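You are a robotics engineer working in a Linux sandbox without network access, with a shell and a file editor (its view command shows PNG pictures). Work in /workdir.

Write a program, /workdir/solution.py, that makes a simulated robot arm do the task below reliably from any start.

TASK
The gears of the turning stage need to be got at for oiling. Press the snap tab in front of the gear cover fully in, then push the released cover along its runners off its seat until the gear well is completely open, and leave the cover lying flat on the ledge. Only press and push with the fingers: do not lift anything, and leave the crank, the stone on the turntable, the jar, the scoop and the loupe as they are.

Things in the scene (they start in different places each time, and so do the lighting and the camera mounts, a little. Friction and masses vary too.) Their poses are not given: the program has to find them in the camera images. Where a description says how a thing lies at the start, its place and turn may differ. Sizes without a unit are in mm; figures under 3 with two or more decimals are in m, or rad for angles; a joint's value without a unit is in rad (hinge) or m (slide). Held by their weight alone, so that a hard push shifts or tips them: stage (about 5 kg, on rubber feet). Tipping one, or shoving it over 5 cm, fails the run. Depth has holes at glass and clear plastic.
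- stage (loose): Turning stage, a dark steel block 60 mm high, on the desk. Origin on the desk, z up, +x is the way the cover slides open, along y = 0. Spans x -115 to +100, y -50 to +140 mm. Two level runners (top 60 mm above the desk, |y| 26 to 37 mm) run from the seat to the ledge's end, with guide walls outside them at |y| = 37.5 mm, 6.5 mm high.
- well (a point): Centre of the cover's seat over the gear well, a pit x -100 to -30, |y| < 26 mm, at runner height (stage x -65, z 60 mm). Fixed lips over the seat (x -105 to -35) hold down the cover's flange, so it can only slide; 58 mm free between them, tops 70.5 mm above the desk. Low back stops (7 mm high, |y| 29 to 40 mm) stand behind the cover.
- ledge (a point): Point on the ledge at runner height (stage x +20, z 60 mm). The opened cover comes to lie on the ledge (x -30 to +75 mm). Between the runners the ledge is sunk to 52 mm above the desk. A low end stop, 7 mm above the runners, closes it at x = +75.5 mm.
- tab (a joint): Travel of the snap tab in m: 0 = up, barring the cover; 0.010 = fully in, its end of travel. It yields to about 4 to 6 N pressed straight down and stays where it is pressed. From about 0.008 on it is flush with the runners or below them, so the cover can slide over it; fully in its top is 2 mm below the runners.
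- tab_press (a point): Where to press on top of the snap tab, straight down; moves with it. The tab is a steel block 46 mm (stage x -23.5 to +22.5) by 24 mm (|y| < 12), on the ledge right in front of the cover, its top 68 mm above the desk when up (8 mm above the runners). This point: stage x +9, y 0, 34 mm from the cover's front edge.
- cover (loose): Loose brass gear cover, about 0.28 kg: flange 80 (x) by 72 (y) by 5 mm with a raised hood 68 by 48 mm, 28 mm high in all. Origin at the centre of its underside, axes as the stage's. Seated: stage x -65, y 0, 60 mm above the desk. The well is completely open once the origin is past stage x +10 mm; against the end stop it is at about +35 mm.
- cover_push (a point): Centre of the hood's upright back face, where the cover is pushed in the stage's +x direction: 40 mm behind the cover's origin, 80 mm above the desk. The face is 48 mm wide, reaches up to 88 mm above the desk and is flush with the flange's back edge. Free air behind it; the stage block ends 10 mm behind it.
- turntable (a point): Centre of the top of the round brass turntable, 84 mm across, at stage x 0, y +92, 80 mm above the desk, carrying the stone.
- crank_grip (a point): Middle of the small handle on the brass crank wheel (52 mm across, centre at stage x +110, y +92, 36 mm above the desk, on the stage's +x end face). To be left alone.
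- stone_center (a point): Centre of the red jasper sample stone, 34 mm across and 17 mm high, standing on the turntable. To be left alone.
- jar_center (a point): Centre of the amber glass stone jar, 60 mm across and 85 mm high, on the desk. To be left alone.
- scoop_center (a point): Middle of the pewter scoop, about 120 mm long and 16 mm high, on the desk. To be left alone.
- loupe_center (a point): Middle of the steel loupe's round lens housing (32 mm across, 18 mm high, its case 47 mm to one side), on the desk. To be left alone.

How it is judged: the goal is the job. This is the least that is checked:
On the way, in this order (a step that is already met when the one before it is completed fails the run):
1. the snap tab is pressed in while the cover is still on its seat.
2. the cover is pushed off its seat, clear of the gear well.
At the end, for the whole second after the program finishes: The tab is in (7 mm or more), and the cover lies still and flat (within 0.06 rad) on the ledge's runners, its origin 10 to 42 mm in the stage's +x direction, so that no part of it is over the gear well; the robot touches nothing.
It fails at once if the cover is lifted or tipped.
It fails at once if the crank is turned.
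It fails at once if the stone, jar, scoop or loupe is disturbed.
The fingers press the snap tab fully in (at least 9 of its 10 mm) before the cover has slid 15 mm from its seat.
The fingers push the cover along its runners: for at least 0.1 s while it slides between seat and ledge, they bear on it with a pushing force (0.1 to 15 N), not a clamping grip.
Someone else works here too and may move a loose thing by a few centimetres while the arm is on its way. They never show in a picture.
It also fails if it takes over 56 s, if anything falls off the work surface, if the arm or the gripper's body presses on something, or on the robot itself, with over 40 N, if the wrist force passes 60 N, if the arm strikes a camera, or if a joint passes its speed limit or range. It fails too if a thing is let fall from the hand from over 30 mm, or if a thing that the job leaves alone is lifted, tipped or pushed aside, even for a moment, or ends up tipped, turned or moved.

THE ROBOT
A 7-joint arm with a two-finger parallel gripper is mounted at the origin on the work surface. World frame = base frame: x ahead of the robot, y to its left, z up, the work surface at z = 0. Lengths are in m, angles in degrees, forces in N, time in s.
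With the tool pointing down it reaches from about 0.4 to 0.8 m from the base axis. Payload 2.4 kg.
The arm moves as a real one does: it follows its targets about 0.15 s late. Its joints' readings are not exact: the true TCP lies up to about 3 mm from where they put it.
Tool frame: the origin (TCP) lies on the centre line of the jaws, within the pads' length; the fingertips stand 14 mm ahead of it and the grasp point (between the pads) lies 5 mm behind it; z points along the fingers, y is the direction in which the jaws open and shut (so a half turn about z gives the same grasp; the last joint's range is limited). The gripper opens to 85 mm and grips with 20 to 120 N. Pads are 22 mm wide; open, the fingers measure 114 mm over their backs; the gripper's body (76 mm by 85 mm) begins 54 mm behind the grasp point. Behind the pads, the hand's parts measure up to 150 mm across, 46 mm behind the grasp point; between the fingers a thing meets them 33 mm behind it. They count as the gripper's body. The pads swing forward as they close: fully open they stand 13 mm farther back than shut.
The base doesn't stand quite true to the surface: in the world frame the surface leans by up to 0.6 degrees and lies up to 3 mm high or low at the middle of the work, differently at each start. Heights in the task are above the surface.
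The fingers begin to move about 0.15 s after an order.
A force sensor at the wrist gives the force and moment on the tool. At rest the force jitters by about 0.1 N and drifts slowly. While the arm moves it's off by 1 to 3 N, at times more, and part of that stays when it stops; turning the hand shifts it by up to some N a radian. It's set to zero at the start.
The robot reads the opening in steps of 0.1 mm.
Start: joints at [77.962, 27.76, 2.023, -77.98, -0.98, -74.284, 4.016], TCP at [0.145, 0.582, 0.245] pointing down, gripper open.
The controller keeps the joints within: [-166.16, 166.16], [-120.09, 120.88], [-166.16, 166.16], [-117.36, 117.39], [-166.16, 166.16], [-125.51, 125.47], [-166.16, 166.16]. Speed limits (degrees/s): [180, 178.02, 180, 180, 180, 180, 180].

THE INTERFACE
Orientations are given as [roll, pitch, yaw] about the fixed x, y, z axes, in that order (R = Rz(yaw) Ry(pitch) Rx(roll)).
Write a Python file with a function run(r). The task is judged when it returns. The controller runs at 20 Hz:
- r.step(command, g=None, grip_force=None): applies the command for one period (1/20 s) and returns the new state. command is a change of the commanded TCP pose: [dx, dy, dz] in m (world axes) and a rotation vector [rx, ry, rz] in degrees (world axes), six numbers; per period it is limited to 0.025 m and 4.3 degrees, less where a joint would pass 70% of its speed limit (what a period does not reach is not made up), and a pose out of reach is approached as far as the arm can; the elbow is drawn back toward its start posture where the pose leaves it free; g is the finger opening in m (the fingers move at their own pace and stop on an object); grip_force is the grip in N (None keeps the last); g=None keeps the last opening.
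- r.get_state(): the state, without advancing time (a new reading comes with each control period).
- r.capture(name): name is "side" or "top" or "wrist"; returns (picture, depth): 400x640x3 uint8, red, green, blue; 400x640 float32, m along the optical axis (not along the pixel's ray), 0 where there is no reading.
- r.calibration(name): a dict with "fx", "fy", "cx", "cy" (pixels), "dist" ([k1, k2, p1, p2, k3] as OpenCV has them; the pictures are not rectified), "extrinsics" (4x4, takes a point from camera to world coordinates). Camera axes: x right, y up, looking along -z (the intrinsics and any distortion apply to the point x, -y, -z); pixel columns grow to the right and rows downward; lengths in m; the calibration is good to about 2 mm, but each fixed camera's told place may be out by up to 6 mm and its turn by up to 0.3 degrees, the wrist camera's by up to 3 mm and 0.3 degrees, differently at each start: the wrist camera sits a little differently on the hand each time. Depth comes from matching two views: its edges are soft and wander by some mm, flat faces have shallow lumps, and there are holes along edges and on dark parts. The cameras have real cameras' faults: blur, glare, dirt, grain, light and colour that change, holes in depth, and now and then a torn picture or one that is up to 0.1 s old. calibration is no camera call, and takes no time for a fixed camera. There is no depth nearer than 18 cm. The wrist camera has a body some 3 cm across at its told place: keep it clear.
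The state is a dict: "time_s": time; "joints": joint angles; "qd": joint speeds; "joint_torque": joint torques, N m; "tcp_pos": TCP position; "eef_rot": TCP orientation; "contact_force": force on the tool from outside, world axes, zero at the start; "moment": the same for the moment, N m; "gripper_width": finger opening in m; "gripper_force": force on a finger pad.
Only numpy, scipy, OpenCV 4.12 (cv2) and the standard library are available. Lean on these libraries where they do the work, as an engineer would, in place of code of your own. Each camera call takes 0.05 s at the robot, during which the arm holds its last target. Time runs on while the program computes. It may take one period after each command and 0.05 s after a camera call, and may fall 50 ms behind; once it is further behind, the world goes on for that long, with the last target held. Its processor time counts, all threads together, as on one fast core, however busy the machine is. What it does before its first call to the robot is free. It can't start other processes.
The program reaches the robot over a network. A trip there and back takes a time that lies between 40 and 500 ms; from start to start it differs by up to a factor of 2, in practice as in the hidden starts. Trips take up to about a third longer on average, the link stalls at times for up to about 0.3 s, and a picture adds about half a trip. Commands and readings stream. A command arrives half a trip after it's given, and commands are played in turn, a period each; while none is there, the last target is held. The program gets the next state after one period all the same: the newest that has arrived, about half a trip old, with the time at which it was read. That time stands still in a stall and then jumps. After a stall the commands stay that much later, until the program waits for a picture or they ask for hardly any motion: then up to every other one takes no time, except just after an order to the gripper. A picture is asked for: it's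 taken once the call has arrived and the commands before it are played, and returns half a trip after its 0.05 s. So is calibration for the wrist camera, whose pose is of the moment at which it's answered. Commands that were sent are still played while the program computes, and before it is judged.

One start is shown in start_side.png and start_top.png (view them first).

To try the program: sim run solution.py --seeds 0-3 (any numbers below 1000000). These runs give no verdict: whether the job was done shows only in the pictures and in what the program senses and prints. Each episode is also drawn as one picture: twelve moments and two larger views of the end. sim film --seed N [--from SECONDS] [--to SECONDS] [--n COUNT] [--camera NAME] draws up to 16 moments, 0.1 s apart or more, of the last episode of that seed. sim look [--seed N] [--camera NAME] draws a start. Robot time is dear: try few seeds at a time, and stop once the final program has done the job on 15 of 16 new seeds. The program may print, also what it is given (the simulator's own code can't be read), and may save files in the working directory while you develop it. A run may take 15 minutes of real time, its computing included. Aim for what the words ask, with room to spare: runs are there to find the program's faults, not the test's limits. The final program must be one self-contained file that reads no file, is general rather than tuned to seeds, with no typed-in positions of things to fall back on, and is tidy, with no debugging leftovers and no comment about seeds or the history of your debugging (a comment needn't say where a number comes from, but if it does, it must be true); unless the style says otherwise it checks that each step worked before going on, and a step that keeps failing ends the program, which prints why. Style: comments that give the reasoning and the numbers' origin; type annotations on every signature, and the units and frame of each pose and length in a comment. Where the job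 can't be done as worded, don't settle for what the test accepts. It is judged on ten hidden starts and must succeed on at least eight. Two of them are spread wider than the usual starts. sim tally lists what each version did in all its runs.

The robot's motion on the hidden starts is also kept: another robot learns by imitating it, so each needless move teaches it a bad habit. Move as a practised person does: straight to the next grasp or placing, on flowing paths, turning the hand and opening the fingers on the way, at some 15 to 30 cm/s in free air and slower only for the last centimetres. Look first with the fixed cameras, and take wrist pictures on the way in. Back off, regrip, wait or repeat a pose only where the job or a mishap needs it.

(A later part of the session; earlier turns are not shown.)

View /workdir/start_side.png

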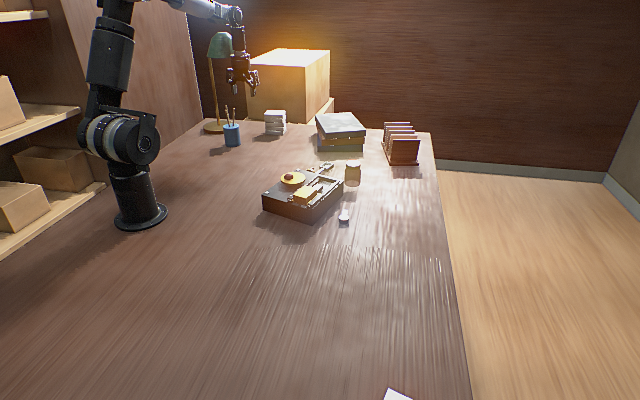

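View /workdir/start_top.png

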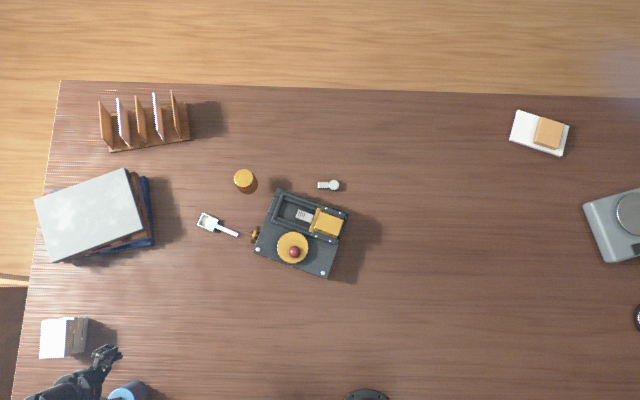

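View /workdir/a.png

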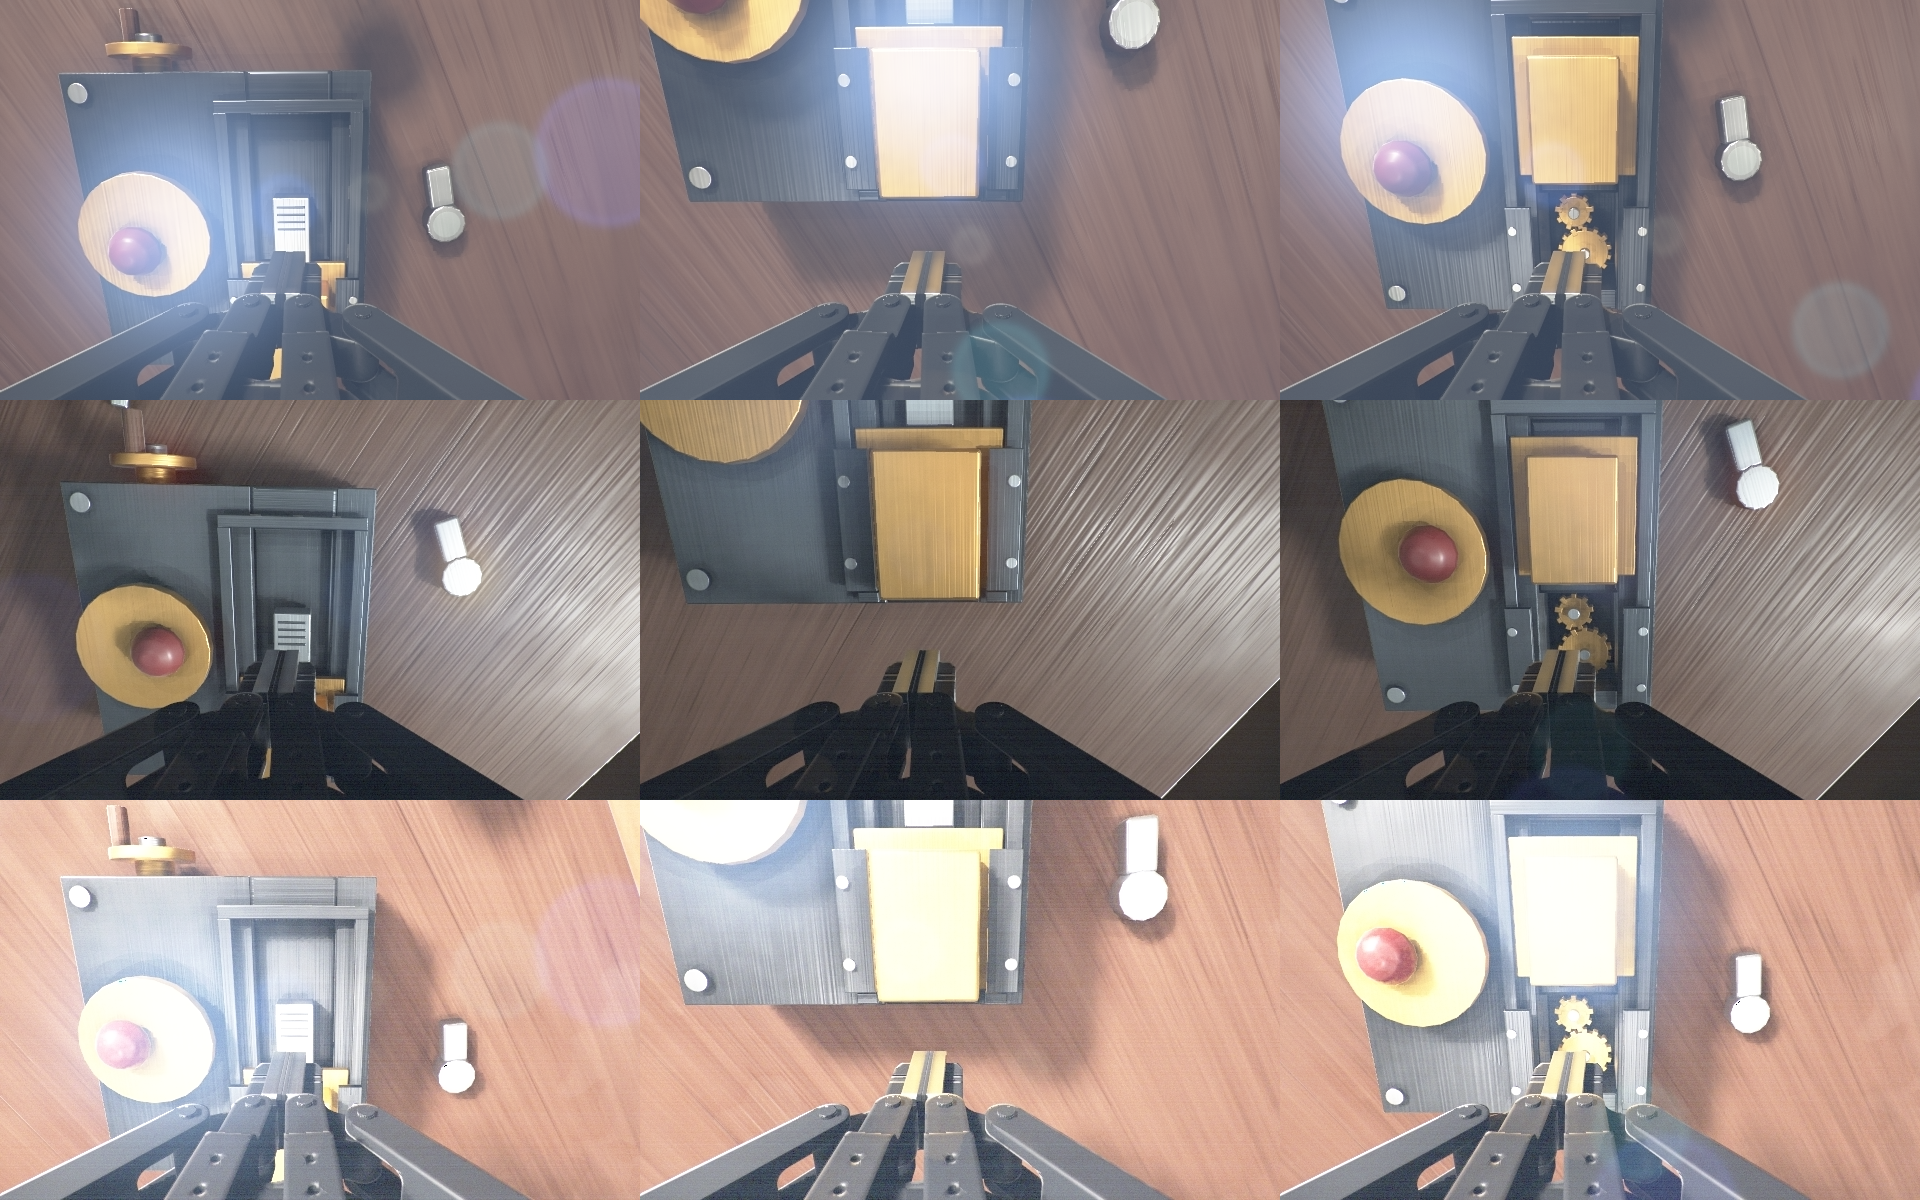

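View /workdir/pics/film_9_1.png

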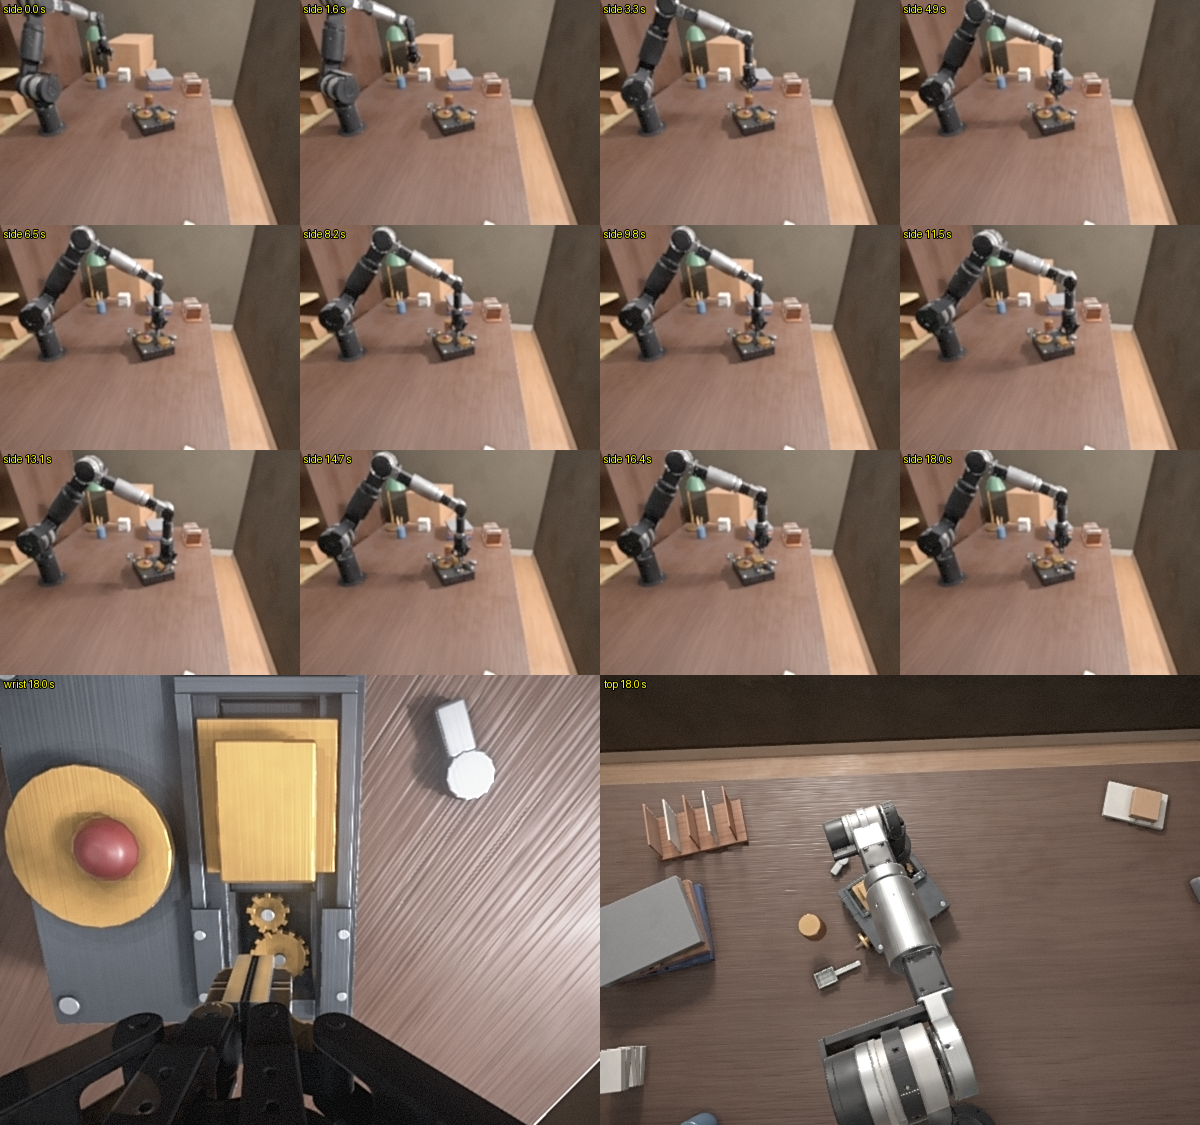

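```bash
cd /workdir; cat > solution.py <<'E'
"""Open the turning stage's gear well: press the snap tab in, then push the cover onto the ledge.

The stage is found by fitting its height map to depth pictures, first from a fixed camera and
then from the wrist. The shut fingers point down throughout and serve as one blunt tool.

Lengths are in m, angles in rad, forces in N and times in s unless a comment says otherwise.
World frame: the robot's base. Stage frame: origin on the desk, z up, +x the way the cover opens.
"""
from __future__ import annotations

from dataclasses import dataclass, replace
from typing import Any, Callable, Sequence

import cv2
import numpy as np
from scipy.ndimage import convolve1d, map_coordinates
from scipy.optimize import least_squares
from scipy.spatial.transform import Rotation

Array = np.ndarray
State = dict[str, Any]

# The robot, from its description.
PERIOD = 0.05
TIP_AHEAD = 0.014                   # fingertips ahead of the TCP, tool z
PAD_HALF_WIDTH = 0.011              # tool x
LAST_JOINT_ROOM = np.radians(145)   # of its 166 degrees; the rest is for the moves over the stage

# The stage, from the task's description; stage frame.
TAB_X = 0.009
TAB_UP_Z = 0.068
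TAB_TRAVEL = 0.010
TAB_IN_Z = TAB_UP_Z - TAB_TRAVEL
SEAT_X = -0.065                     # the seated cover's origin
HOOD_BACK, HOOD_FRONT = -0.040, 0.028   # x from the cover's origin
HOOD_TOP_Z = 0.088

# The well is open from x = 10 mm and the end stop, over which a push could tip the cover, is
# met at 35 mm: aim between them. Cover's origin, stage frame.
OPEN_X = 0.024
OPEN_ENOUGH_X = 0.015

# Fingertip heights, stage frame. The wrist camera is about 0.14 above the tips and has no depth
# nearer than 0.18, so the hood shows in depth with the tips above about 0.13.
LOOK_Z = 0.140
CROSS_Z = HOOD_TOP_Z + 0.020
PUSH_Z = 0.074                      # above the lips (70.5 mm), with 14 mm of pad on the hood's face
PUSH_GAP = 0.016                    # left between pad and hood on the way down, stage x

# Speeds, m/s.
TRAVEL_SPEED = 0.27
NEAR_SPEED = 0.17
PUSH_SPEED = 0.07
PRESS_SPEED = 0.025
CREEP_SPEED = 0.005                 # on the tab's stop the force rises by 7 to 14 N per mm (measured)

# The tab yields to 4 to 6 N: less than TOUCH_FORCE is free air, more than STOP_FORCE a hard stop.
TOUCH_FORCE = 2.2
STOP_FORCE = 9.0
JAM_FORCE = 7.0                     # the cover slides with about 1 N; the sensor errs by up to 3 N

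ATTEMPTS = 3

# Height maps: the model has 1 mm cells and spans +-MAP_HALF about the stage's origin.
MAP_HALF = 0.2
SEARCH_CELL_MM = 5
MAX_HEIGHT = 0.11                   # nothing on the stage is higher than the stone, at 97 mm


class StepFailed(Exception):
    """A step of the job cannot be completed; the message says why."""


@dataclass(frozen=True)
class Stage:
    """Pose of the stage: its origin (m, world frame) and its turn about world z (rad)."""

    origin: Array
    yaw: float

    def to_world(self, x: float, y: float, z: float) -> Array:
        """A point given in the stage frame (m), in the world frame (m)."""
        return self.origin + Rotation.from_euler("z", self.yaw).apply([x, y, z])

    def to_local(self, points: Array) -> Array:
        """Points given in the world frame (m), in the stage frame (m)."""
        return (points - self.origin) @ Rotation.from_euler("z", self.yaw).as_matrix()


# ---------------------------------------------------------------------------------- perception

def height_model(cover_x: float) -> Array:
    """Heights (m) of the stage seen from above, [y, x] in the stage frame, cover at cover_x (m).

    The sizes are the task's, but for the outer edges of walls, lips and end stop, which are
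    estimates. The stone and the gears are left out: the robust fit takes them as outliers.
    """
    half = round(MAP_HALF * 1000)
    y, x = np.mgrid[-half:half + 1, -half:half + 1] / 1000
    heights = np.zeros(x.shape, np.float32)
    heights[(x >= -0.115) & (x <= 0.100) & (y >= -0.050) & (y <= 0.140)] = 0.060
    for x_from, x_to, y_from, y_to, top in (        # parts that are symmetric about y = 0
        (-0.030, 0.0755, 0.0, 0.026, 0.052),                                    # sunk ledge
        (-0.105, 0.0755, 0.0375, 0.045, 0.0665),                                # guide walls
        (0.0755, 0.083, 0.0, 0.045, 0.067),                                     # end stop
        (-0.0235, 0.0225, 0.0, 0.012, (TAB_UP_Z + TAB_IN_Z) / 2),               # tab, up or in
        (cover_x - 0.040, cover_x + 0.040, 0.0, 0.036, 0.065),                  # flange
        (-0.105, -0.035, 0.029, 0.045, 0.0705),                                 # lips
        (cover_x + HOOD_BACK, cover_x + HOOD_FRONT, 0.0, 0.024, HOOD_TOP_Z),    # hood
    ):
        heights[(x >= x_from) & (x <= x_to) & (abs(y) >= y_from) & (abs(y) <= y_to)] = top
    heights[np.hypot(x, y - 0.092) <= 0.042] = 0.080                            # turntable
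    return heights


def point_cloud(depth: Array, calibration: dict[str, Any], camera_pose: Array, stride: int) -> Array:
    """Every stride-th depth reading as a point (m, world frame); camera_pose: camera to world."""
    rows, columns = (index * stride for index in np.nonzero(depth[::stride, ::stride] > 0))
    if len(rows) == 0:
        return np.empty((0, 3))
    intrinsics = np.array([[calibration["fx"], 0, calibration["cx"]],
                           [0, calibration["fy"], calibration["cy"]], [0, 0, 1]])
    pixels = np.column_stack([columns, rows]).astype(np.float32)[:, None]
    rays = cv2.undistortPoints(pixels, intrinsics, np.asarray(calibration["dist"]))[:, 0]
    # OpenCV's camera has y down and looks along +z; the robot's has y up and looks along -z.
    points = np.column_stack([rays[:, 0], -rays[:, 1], -np.ones(len(rays))]) * depth[rows, columns, None]
    return points @ camera_pose[:3, :3].T + camera_pose[:3, 3]


def search_stage(points: Array, model: Array, low: Array, high: Array, yaws: Array) -> Stage:
    """The best match on a grid: origin between low and high (x, y in m, world), turn among yaws."""
    cell = SEARCH_CELL_MM / 1000
    corner = low - MAP_HALF
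    width, height = np.ceil((high + MAP_HALF - corner) / cell).astype(int) + 1
    index = np.round((points[:, :2] - corner) / cell).astype(int)
    inside = ((index >= 0) & (index < (width, height))).all(axis=1)
    flat = index[inside, 1] * width + index[inside, 0]
    count = np.bincount(flat, minlength=width * height)
    total = np.bincount(flat, np.clip(points[inside, 2], 0, MAX_HEIGHT), minlength=width * height)
    seen = (count > 0).reshape(height, width).astype(np.float32)
    scene = (total / np.maximum(count, 1)).reshape(height, width).astype(np.float32)

    # The template takes in 20 mm of desk all round, so that the block's outline counts.
    coarse = np.s_[::SEARCH_CELL_MM, ::SEARCH_CELL_MM]
    template = cv2.GaussianBlur(model, (0, 0), 3)[coarse].copy()
    footprint = cv2.dilate((model > 0).astype(np.float32), np.ones((41, 41)))[coarse].copy()
    size = len(template)
    unseen_error = 0.020    # what a cell without depth costs: more than a true match leaves

    best_cost, best = np.inf, Stage(np.zeros(3), 0.0)
    for yaw in yaws:
        turn = cv2.getRotationMatrix2D((size // 2, size // 2), -np.degrees(yaw), 1)
        heights, mask = (cv2.warpAffine(image, turn, (size, size)) for image in (template, footprint))
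        # The squared height error summed over the seen cells, expanded into three correlations.
        cost = (cv2.matchTemplate(scene ** 2 - unseen_error ** 2 * seen, mask, cv2.TM_CCORR)
                - 2 * cv2.matchTemplate(scene, mask * heights, cv2.TM_CCORR)
                + cv2.matchTemplate(seen, mask * heights ** 2, cv2.TM_CCORR)) / mask.sum()
        lowest, _, place, _ = cv2.minMaxLoc(cost)
        if lowest < best_cost:
            best_cost, best = lowest, Stage(np.append(low + np.array(place) * cell, 0.0), yaw)
    return best


def refine_stage(points: Array, model: Array, guess: Stage, blur_mm: float) -> tuple[Stage, float]:
    """Fit the model, blurred like the depth's edges, to points (m, world frame).

    Returns the pose and the share of the points near the stage that lie within 6 mm of the model.
    """
    x, y, z = guess.to_local(points).T
    near = (x > -0.135) & (x < 0.120) & (y > -0.070) & (y < 0.160) & (z < MAX_HEIGHT)
    crank = (x > 0.095) & (abs(y - 0.092) < 0.035)
    points = points[near & ~crank]
    if len(points) < 1000:
        return guess, 0.0
    points = points[::max(1, len(points) // 3000)]
    soft = cv2.GaussianBlur(model, (0, 0), blur_mm)

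    def height_errors(unknowns: Array) -> Array:
        """Unknowns: origin (m, world), yaw, and two slopes for the lean of desk and camera."""
        local = Stage(unknowns[:3], unknowns[3]).to_local(points)
        expected = map_coordinates(soft, (local[:, 1::-1].T + MAP_HALF) * 1000, order=1)
        return local[:, 2] - local[:, :2] @ unknowns[4:] - expected

    fit = least_squares(height_errors, np.r_[guess.origin, guess.yaw, 0, 0], loss="soft_l1",
                        f_scale=0.003, x_scale=[1, 1, 1, 10, 10, 10], ftol=1e-4, max_nfev=20)
    return Stage(fit.x[:3], fit.x[3]), float(np.mean(abs(fit.fun) < 0.006))


def measure_cover(points: Array, stage: Stage) -> float | None:
    """The x of the cover's origin (m, stage frame), or None unless its whole hood shows in points."""
    x, y, z = stage.to_local(points).T
    # Only the hood is this high along the runners' centre line.
    hood = x[(abs(y) < 0.015) & (abs(z - HOOD_TOP_Z) < 0.009) & (x > -0.115) & (x < 0.085)]
    if len(hood) < 100:
        return None
    back, front = np.percentile(hood, [1, 99])
    if abs(front - back - (HOOD_FRONT - HOOD_BACK)) > 0.014:
        return None
    return float(back + front - HOOD_BACK - HOOD_FRONT) / 2


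# -------------------------------------------------------------------------------------- motion

def tool_pose(state: State) -> Array:
    """The 4x4 transform from the tool frame to the world frame (m)."""
    pose = np.eye(4)
    pose[:3, :3] = Rotation.from_euler("xyz", state["eef_rot"], degrees=True).as_matrix()
    pose[:3, 3] = state["tcp_pos"]
    return pose


def fingertips(state: State) -> Array:
    """Where the tips of the shut fingers are (m, world frame), with the hand pointing down."""
    return np.asarray(state["tcp_pos"]) - [0, 0, TIP_AHEAD]


class Arm:
    """Streams fingertip targets to the robot and takes wrist pictures. The hand points down."""

    def __init__(self, robot: Any) -> None:
        self.robot = robot
        # Asked once, at rest: the camera's place on the hand then gives its pose at any time.
        self.lens = robot.calibration("wrist")
        self.state: State = robot.get_state()
        self.camera_in_tool = np.linalg.inv(tool_pose(self.state)) @ self.lens["extrinsics"]
        self.tip = fingertips(self.state)                       # commanded, m, world frame
        self.yaw = float(np.radians(self.state["eef_rot"][2]))  # commanded, tool x about world z
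        self.opening_order: float | None = None                 # m, sent with the next step

    def step(self, tip: Array, yaw: float) -> None:
        """Command the fingertips (m, world frame) and the hand's yaw (rad) for one period."""
        command = np.r_[tip - self.tip, 0, 0, np.degrees(yaw - self.yaw)]
        self.state = self.robot.step(command, self.opening_order, 20)   # the lightest grip, N
        self.tip, self.yaw, self.opening_order = tip, yaw, None

    def move(self, legs: Sequence[tuple[Array, float]], yaw: float | None = None, blend: float = 0.4,
             blocked: Callable[[State], bool] | None = None) -> bool:
        """Run through legs of (fingertip goal in m, world frame; speed in m/s), turning to yaw.

        Averaging the path over blend seconds rounds its corners and eases its start and end.
        Returns False if blocked(state) cut the move short.
        """
        corners = np.array([self.tip] + [goal for goal, _ in legs])
        durations = np.linalg.norm(np.diff(corners, axis=0), axis=1) / [speed for _, speed in legs]
        turn = 0.0 if yaw is None else yaw - self.yaw
        # 60 degrees/s keeps the last joint well within its limit while the base turns too.
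        durations *= max(1.0, abs(turn) / np.radians(60) / max(durations.sum(), 1e-6))
        times = np.r_[0, np.cumsum(durations)]
        corners = np.column_stack([corners, self.yaw + turn * times / max(times[-1], 1e-6)])
        ticks = np.arange(PERIOD - blend / 2, times[-1] + blend / 2 + PERIOD / 2, PERIOD)
        path = np.column_stack([np.interp(ticks, times, axis) for axis in corners.T])
        window = np.hanning(2 * round(blend / PERIOD / 2) + 1)
        for pose in convolve1d(path, window / window.sum(), axis=0, mode="nearest"):
            self.step(pose[:3], pose[3])
            if blocked is not None and blocked(self.state):
                return False
        return True

    def yaw_along(self, stage: Stage) -> float:
        """The hand's yaw (rad, world) with tool x along stage x, as far as the last joint allows.

        So turned, both pads meet the hood edge on and the camera looks back along the runners.
        """
        swing = np.arctan2(stage.origin[1], stage.origin[0]) - np.arctan2(self.tip[1], self.tip[0])
        # With the hand pointing down, yaw = base swing - last joint + a constant.
        yaw_at_zero = self.yaw + swing + np.radians(self.state["joints"][6])
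        offset = (stage.yaw - yaw_at_zero + np.pi) % (2 * np.pi) - np.pi
        return float(yaw_at_zero + np.clip(offset, -LAST_JOINT_ROOM, LAST_JOINT_ROOM))

    def wrist_cloud(self) -> Array:
        """What the wrist camera sees now, as points (m, world frame)."""
        for _ in range(2):      # the arm trails its target, and a picture may be 0.1 s old
            self.step(self.tip, self.yaw)
        _, depth = self.robot.capture("wrist")
        self.state = self.robot.get_state()
        # Motion that the controller had to cut is not made up: go on from where the hand is.
        if np.linalg.norm(fingertips(self.state) - self.tip) > 0.005:
            self.tip = fingertips(self.state)
        return point_cloud(depth, self.lens, tool_pose(self.state) @ self.camera_in_tool, stride=3)


# ------------------------------------------------------------------------------------- the job

def find_stage(robot: Any, model: Array) -> Stage:
    """Find the stage, at any turn within the arm's reach, with a fixed camera; good to about 1 cm."""
    for camera in ("top", "side") * 2:
        calibration = robot.calibration(camera)
        points = point_cloud(robot.capture(camera)[1], calibration, calibration["extrinsics"], stride=1)
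        guess = search_stage(points, model, np.array([0.25, -0.5]), np.array([0.9, 0.5]),
                             np.radians(np.arange(0, 360, 10)))
        stage, agreement = refine_stage(points, model, guess, blur_mm=4)
        if agreement > 0.5:     # true matches measured 0.57 to 0.82 from this far
            return stage
    raise StepFailed("neither fixed camera shows the stage")


def look_at_stage(arm: Arm, stage: Stage, model: Array) -> tuple[Stage, Array]:
    """Find the stage anew from the wrist, within 8 cm and 25 degrees of where it was last seen.

    Returns its pose and the points seen (m, world frame).
    """
    for _ in range(ATTEMPTS):
        points = arm.wrist_cloud()
        guess = search_stage(points, model, stage.origin[:2] - 0.08, stage.origin[:2] + 0.08,
                             stage.yaw + np.radians(np.arange(-25, 26, 5)))
        seen, agreement = refine_stage(points, model, guess, blur_mm=2)
        if agreement > 0.7:     # true matches measured about 0.9
            return seen, points
    raise StepFailed("the wrist camera does not show the stage")


def hover_over_tab(arm: Arm, stage: Stage, model: Array) -> Stage:
    """Bring the fingers above the tab and return the stage's pose as seen from there."""
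    for _ in range(ATTEMPTS):
        goal = stage.to_world(TAB_X, 0, LOOK_Z)
        # Lose most of the height late, so as to pass well above the things on the desk.
        via = arm.tip + (goal - arm.tip) * [0.75, 0.75, 0.3]
        arm.move([(via, TRAVEL_SPEED), (goal, TRAVEL_SPEED)], arm.yaw_along(stage), blend=0.9)
        stage, _ = look_at_stage(arm, stage, model)
        # A stage moved by a few cm is still in good view, and the way down makes up for it.
        if np.linalg.norm(stage.to_world(TAB_X, 0, 0)[:2] - arm.tip[:2]) < 0.06:
            return stage
    raise StepFailed("the fingers do not get above the tab")


def press_down(arm: Arm, stage: Stage) -> float | None:
    """Come down on the tab and press until something stops the fingers.

    Returns the fingertips' height there (m, world frame) if they felt the tab yield all the way.
    """
    start, start_yaw = arm.tip, arm.yaw
    tab_top, turn = stage.to_world(TAB_X, 0, TAB_UP_Z), arm.yaw_along(stage) - arm.yaw
    lined_up_z = tab_top[2] + 0.025     # by here the fingers are over the tab: still above the hood
    zero = arm.state["contact_force"][2]
    free_z, yielding_z = start[2], -np.inf      # lowest height felt free; highest felt yielding
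    speed = 0.0
    for _ in range(round(7 / PERIOD)):
        load, z = arm.state["contact_force"][2] - zero, fingertips(arm.state)[2]
        if load > STOP_FORCE:
            # A runner is as low as the tab pressed in, but it does not yield first.
            yielded = free_z - z > 0.9 * TAB_TRAVEL and yielding_z - z > 0.3 * TAB_TRAVEL
            return z if yielded and abs(tab_top[2] - TAB_TRAVEL - z) < 0.007 else None
        if load < TOUCH_FORCE:
            free_z, yielding_z = z, -np.inf
            stop_z = tab_top[2] - TAB_TRAVEL + 0.003    # as seen, less the camera's error
        else:
            yielding_z = max(yielding_z, z)
            stop_z = free_z - TAB_TRAVEL - 0.0005       # as felt, with a little preload
        if z < tab_top[2] - TAB_TRAVEL - 0.007:
            return None

        # The force is read some 0.3 s after the command that causes it, too late to brake on. So
        # slow down ahead of the tab, run only as far as its expected stop, and creep from there,
        # never more than 3 mm ahead of the last reading in case the link stalls.
        wanted = np.clip(6 * (arm.tip[2] - tab_top[2]), PRESS_SPEED, NEAR_SPEED)
        speed = min(wanted, speed + 0.6 * PERIOD)       # 0.6 m/s^2
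        creep_z = max(arm.tip[2] - CREEP_SPEED * PERIOD, z - 0.003)
        next_z = max(arm.tip[2] - speed * PERIOD, min(stop_z, creep_z, arm.tip[2]))
        share = np.clip((start[2] - next_z) / (start[2] - lined_up_z), 0, 1)
        share = share * share * (3 - 2 * share)
        next_xy = start[:2] + share * (tab_top[:2] - start[:2])
        arm.step(np.append(next_xy, next_z), start_yaw + share * turn)
    return None


def press_tab(arm: Arm, stage: Stage, model: Array) -> Stage:
    """Press the tab fully in; returns the stage's pose with its height corrected by the touch."""
    for _ in range(ATTEMPTS):
        stage = hover_over_tab(arm, stage, model)
        stop_z = press_down(arm, stage)
        if stop_z is not None:
            return replace(stage, origin=np.append(stage.origin[:2], stop_z - TAB_IN_Z))
        print("The tab was not felt to go in; looking again.")
        arm.move([(np.append(arm.tip[:2], stage.origin[2] + LOOK_Z), NEAR_SPEED)])
    raise StepFailed("the tab does not go in")


def push_cover(arm: Arm, stage: Stage, cover_x: float) -> None:
    """Go behind the cover, whose origin is at cover_x (m, stage frame), push it open and let go."""
    behind_x = cover_x + HOOD_BACK - PAD_HALF_WIDTH - PUSH_GAP
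    end_x = OPEN_X + HOOD_BACK - PAD_HALF_WIDTH
    here_x, _, here_z = stage.to_local(arm.tip)
    zero = arm.state["contact_force"]

    over = [(stage.to_world(here_x, 0, max(here_z, CROSS_Z)), NEAR_SPEED),
            (stage.to_world(behind_x, 0, CROSS_Z), NEAR_SPEED)]
    arm.move(over, arm.yaw_along(stage))
    stage, _ = look_at_stage(arm, stage, height_model(cover_x))
    zero = arm.state["contact_force"]

    def jammed(state: State) -> bool:
        """Whether something resists far more than the sliding cover does."""
        return bool(np.linalg.norm(state["contact_force"] - zero) > JAM_FORCE)

    if not arm.move([(stage.to_world(behind_x, 0, PUSH_Z), 0.12),
                     (stage.to_world(end_x, 0, PUSH_Z), PUSH_SPEED)], blocked=jammed):
        print("Something resisted the push; backing off.")
    # Back off first, so that the rising pads cannot drag the cover's edge up.
    reached_x = stage.to_local(arm.tip)[0]
    arm.move([(stage.to_world(reached_x - 0.010, 0, PUSH_Z + 0.002), PUSH_SPEED),
              (stage.to_world(reached_x - 0.012, 0, LOOK_Z), NEAR_SPEED)])


def open_cover(arm: Arm, stage: Stage, open_model: Array) -> float:
    """Push until the wrist camera shows the well open; returns the cover's x (m, stage frame)."""
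    cover_x = SEAT_X
    for _ in range(ATTEMPTS):
        push_cover(arm, stage, cover_x)
        stage, points = look_at_stage(arm, stage, open_model)
        cover_x = measure_cover(points, stage)
        if cover_x is None:
            raise StepFailed("the cover cannot be made out after the push")
        if cover_x > OPEN_ENOUGH_X:
            return cover_x
    raise StepFailed("the cover does not slide clear of the well")


def run(r: Any) -> None:
    """Do the job with the robot r and print how it ended."""
    shut_model, open_model = height_model(SEAT_X), height_model(OPEN_X)
    arm = Arm(r)
    try:
        stage = find_stage(r, shut_model)
        arm.opening_order = 0.0     # the fingers shut on the way
        stage = press_tab(arm, stage, shut_model)
        cover_x = open_cover(arm, stage, open_model)
        print(f"Done: the tab is in and the cover lies at stage x = {cover_x * 1000:.0f} mm.")
    except StepFailed as failure:
        print(f"Stopped: {failure}.")
E
cat > dbg_tail.py <<'E'

import pickle,os
_run=run; _ref=refine_stage; _pd=press_down
LOG=[];PICS=[];FITS=[]
class W:
    def __init__(s,r): s.r=r
    def __getattr__(s,n): return getattr(s.r,n)
    def step(s,c,g=None,f=None):
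        st=s.r.step(c,g,f); LOG.append((c,st)); return st
    def capture(s,n):
        x=s.r.capture(n); PICS.append((n,x,s.r.get_state())); return x
def refine_stage(p,m,g,blur_mm):
    st,a=_ref(p,m,g,blur_mm); FITS.append((st.origin,st.yaw,p[::1] if blur_mm<3 else None))
    d=Stage(*FITS[-2][:2]).to_local(st.origin)*1000 if len(FITS)>1 else st.origin*1000
    print(f"t={PICS[-1][2]['time_s']:.1f} {PICS[-1][0]} d={d.round(1)} yaw={np.degrees(st.yaw):.1f} agree={a:.2f}"); return st,a
def press_down(arm,st):
    n=len(LOG);z=_pd(arm,st); print('press',None if z is None else round((z-st.origin[2])*1000,1),'s',(len(LOG)-n)/20); return z
def run(r):
    try: _run(W(r))
    finally: pickle.dump((LOG,PICS,FITS),open(f'data/r_{FITS[0][0][0]*1000:.0f}_{FITS[0][0][1]*1000:.0f}.pkl','wb'))
E
cat solution.py dbg_tail.py > dbg.py; sim run dbg.py --seeds 3-10
```

```text
seed 3: ran (13.94 s, 0.62 s of it while the program computed)
  peaks (forces smoothed over 0.04 s; joint_speed as a share of its limit): {'wrist_N': 20.12, 'joint_speed': 0.25}
  printed:
    t=0.3 top d=[ 564.  -123.6    6.6] yaw=98.2 agree=0.78
    t=4.9 wrist d=[ 2.8 -1.8 -8.9] yaw=97.3 agree=0.91
    press 56.9 s 1.85
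    t=8.8 wrist d=[-6.9 -1.4 -0. ] yaw=96.4 agree=0.93
    t=12.5 wrist d=[ 3.2  2.4 -0.3] yaw=96.4 agree=0.84
    Done: the tab is in and the cover lies at stage x = 23 mm.
seed 4: ran (13.72 s, 0.71 s of it while the program computed)
  peaks (forces smoothed over 0.04 s; joint_speed as a share of its limit): {'wrist_N': 14.83, 'joint_speed': 0.16}
  printed:
    t=0.2 top d=[7.018e+02 1.610e+01 6.000e-01] yaw=62.8 agree=0.74
    t=4.9 wrist d=[ 1.8 -4.4 -2.1] yaw=63.1 agree=0.89
    press 61.3 s 1.85
    t=8.7 wrist d=[-4.9 -0.1 -1.1] yaw=62.2 agree=0.93
    t=12.3 wrist d=[2.  1.3 0.5] yaw=62.6 agree=0.85
    Done: the tab is in and the cover lies at stage x = 24 mm.
seed 5: ran (13.13 s, 0.54 s of it while the program computed)
  peaks (forces smoothed over 0.04 s; joint_speed as a share of its limit): {'wrist_N': 18.61, 'joint_speed': 0.16}
  printed:
    t=0.3 top d=[675.4 207.5  -1.8] yaw=77.6 agree=0.75
    t=4.2 wrist d=[ 0.4 -1.8 -0.7] yaw=76.8 agree=0.90
    press 59.9 s 1.9
    t=8.0 wrist d=[-4.5 -1.5 -0.9] yaw=75.6 agree=0.93
    t=11.6 wrist d=[2.6 2.2 0.5] yaw=76.4 agree=0.87
    Done: the tab is in and the cover lies at stage x = 24 mm.
seed 6: ran (14.42 s, 0.64 s of it while the program computed)
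  peaks (forces smoothed over 0.04 s; joint_speed as a share of its limit): {'wrist_N': 18.46, 'joint_speed': 0.2}
  printed:
    t=0.3 top d=[636.5 -73.8   8.5] yaw=82.8 agree=0.79
    t=5.2 wrist d=[ 2.3 -3.1 -5.5] yaw=83.0 agree=0.91
    press 56.1 s 2.05
    t=9.3 wrist d=[-7.9 -3.3 -0.3] yaw=80.6 agree=0.94
    t=12.9 wrist d=[2.9 3.9 1.1] yaw=82.2 agree=0.83
    Done: the tab is in and the cover lies at stage x = 22 mm.
seed 7: ran (13.78 s, 0.62 s of it while the program computed)
  peaks (forces smoothed over 0.04 s; joint_speed as a share of its limit): {'wrist_N': 18.21, 'joint_speed': 0.15}
  printed:
    t=0.3 top d=[659.3 167.3   4.3] yaw=72.6 agree=0.79
    t=4.2 wrist d=[-0.1 -1.1 -2.2] yaw=72.9 agree=0.91
    press 57.7 s 2.25
    t=8.5 wrist d=[-4.9 -0.8 -1.2] yaw=71.7 agree=0.93
    t=12.2 wrist d=[1.5 2.1 1. ] yaw=72.5 agree=0.85
    Done: the tab is in and the cover lies at stage x = 22 mm.
seed 8: ran (13.04 s, 0.47 s of it while the program computed)
  peaks (forces smoothed over 0.04 s; joint_speed as a share of its limit): {'wrist_N': 18.79, 'joint_speed': 0.27}
  printed:
    t=0.3 top d=[501.7 182.9   4.2] yaw=112.0 agree=0.82
    t=3.9 wrist d=[ 1.6 -0.5 -4.2] yaw=111.3 agree=0.91
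    press 57.6 s 1.9
    t=7.8 wrist d=[-5.6 -2.6 -0.3] yaw=110.1 agree=0.94
    t=11.6 wrist d=[ 1.5  2.3 -0.2] yaw=110.6 agree=0.85
    Done: the tab is in and the cover lies at stage x = 22 mm.
seed 9: ran (12.72 s, 0.38 s of it while the program computed)
  peaks (forces smoothed over 0.04 s; joint_speed as a share of its limit): {'wrist_N': 16.9, 'joint_speed': 0.24}
  printed:
    t=0.2 top d=[608.  105.7  -0.7] yaw=110.3 agree=0.77
    t=4.1 wrist d=[ 2.5  6.2 -1. ] yaw=110.9 agree=0.90
    press 58.5 s 1.85
    t=7.8 wrist d=[-4.8  0.4  0.5] yaw=111.1 agree=0.94
    t=11.3 wrist d=[ 2.5  0.5 -0.9] yaw=110.6 agree=0.85
    Done: the tab is in and the cover lies at stage x = 23 mm.
seed 10: ran (13.79 s, 0.57 s of it while the program computed)
  peaks (forces smoothed over 0.04 s; joint_speed as a share of its limit): {'wrist_N': 18.54, 'joint_speed': 0.18}
  printed:
    t=0.3 top d=[620.6 -55.4   7.6] yaw=67.0 agree=0.82
    t=5.0 wrist d=[ -0.8  -0.1 -10.8] yaw=67.9 agree=0.90
    press 61.3 s 1.65
    t=8.8 wrist d=[-4.9  0.4 -0.3] yaw=67.3 agree=0.93
    t=12.3 wrist d=[0.6 0.7 0. ] yaw=66.9 agree=0.84
    Done: the tab is in and the cover lies at stage x = 23 mm.
seed 3 drawn, picture: /workdir/pics/film_17_3.png
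seed 4 drawn, picture: /workdir/pics/film_17_4.png
seed 5 drawn, picture: /workdir/pics/film_17_5.png
seed 6 drawn, picture: /workdir/pics/film_17_6.png
seed 7 drawn, picture: /workdir/pics/film_17_7.png
seed 8 drawn, picture: /workdir/pics/film_17_8.png
seed 9 drawn, picture: /workdir/pics/film_17_9.png
seed 10 drawn, picture: /workdir/pics/film_17_10.png
8 run
```

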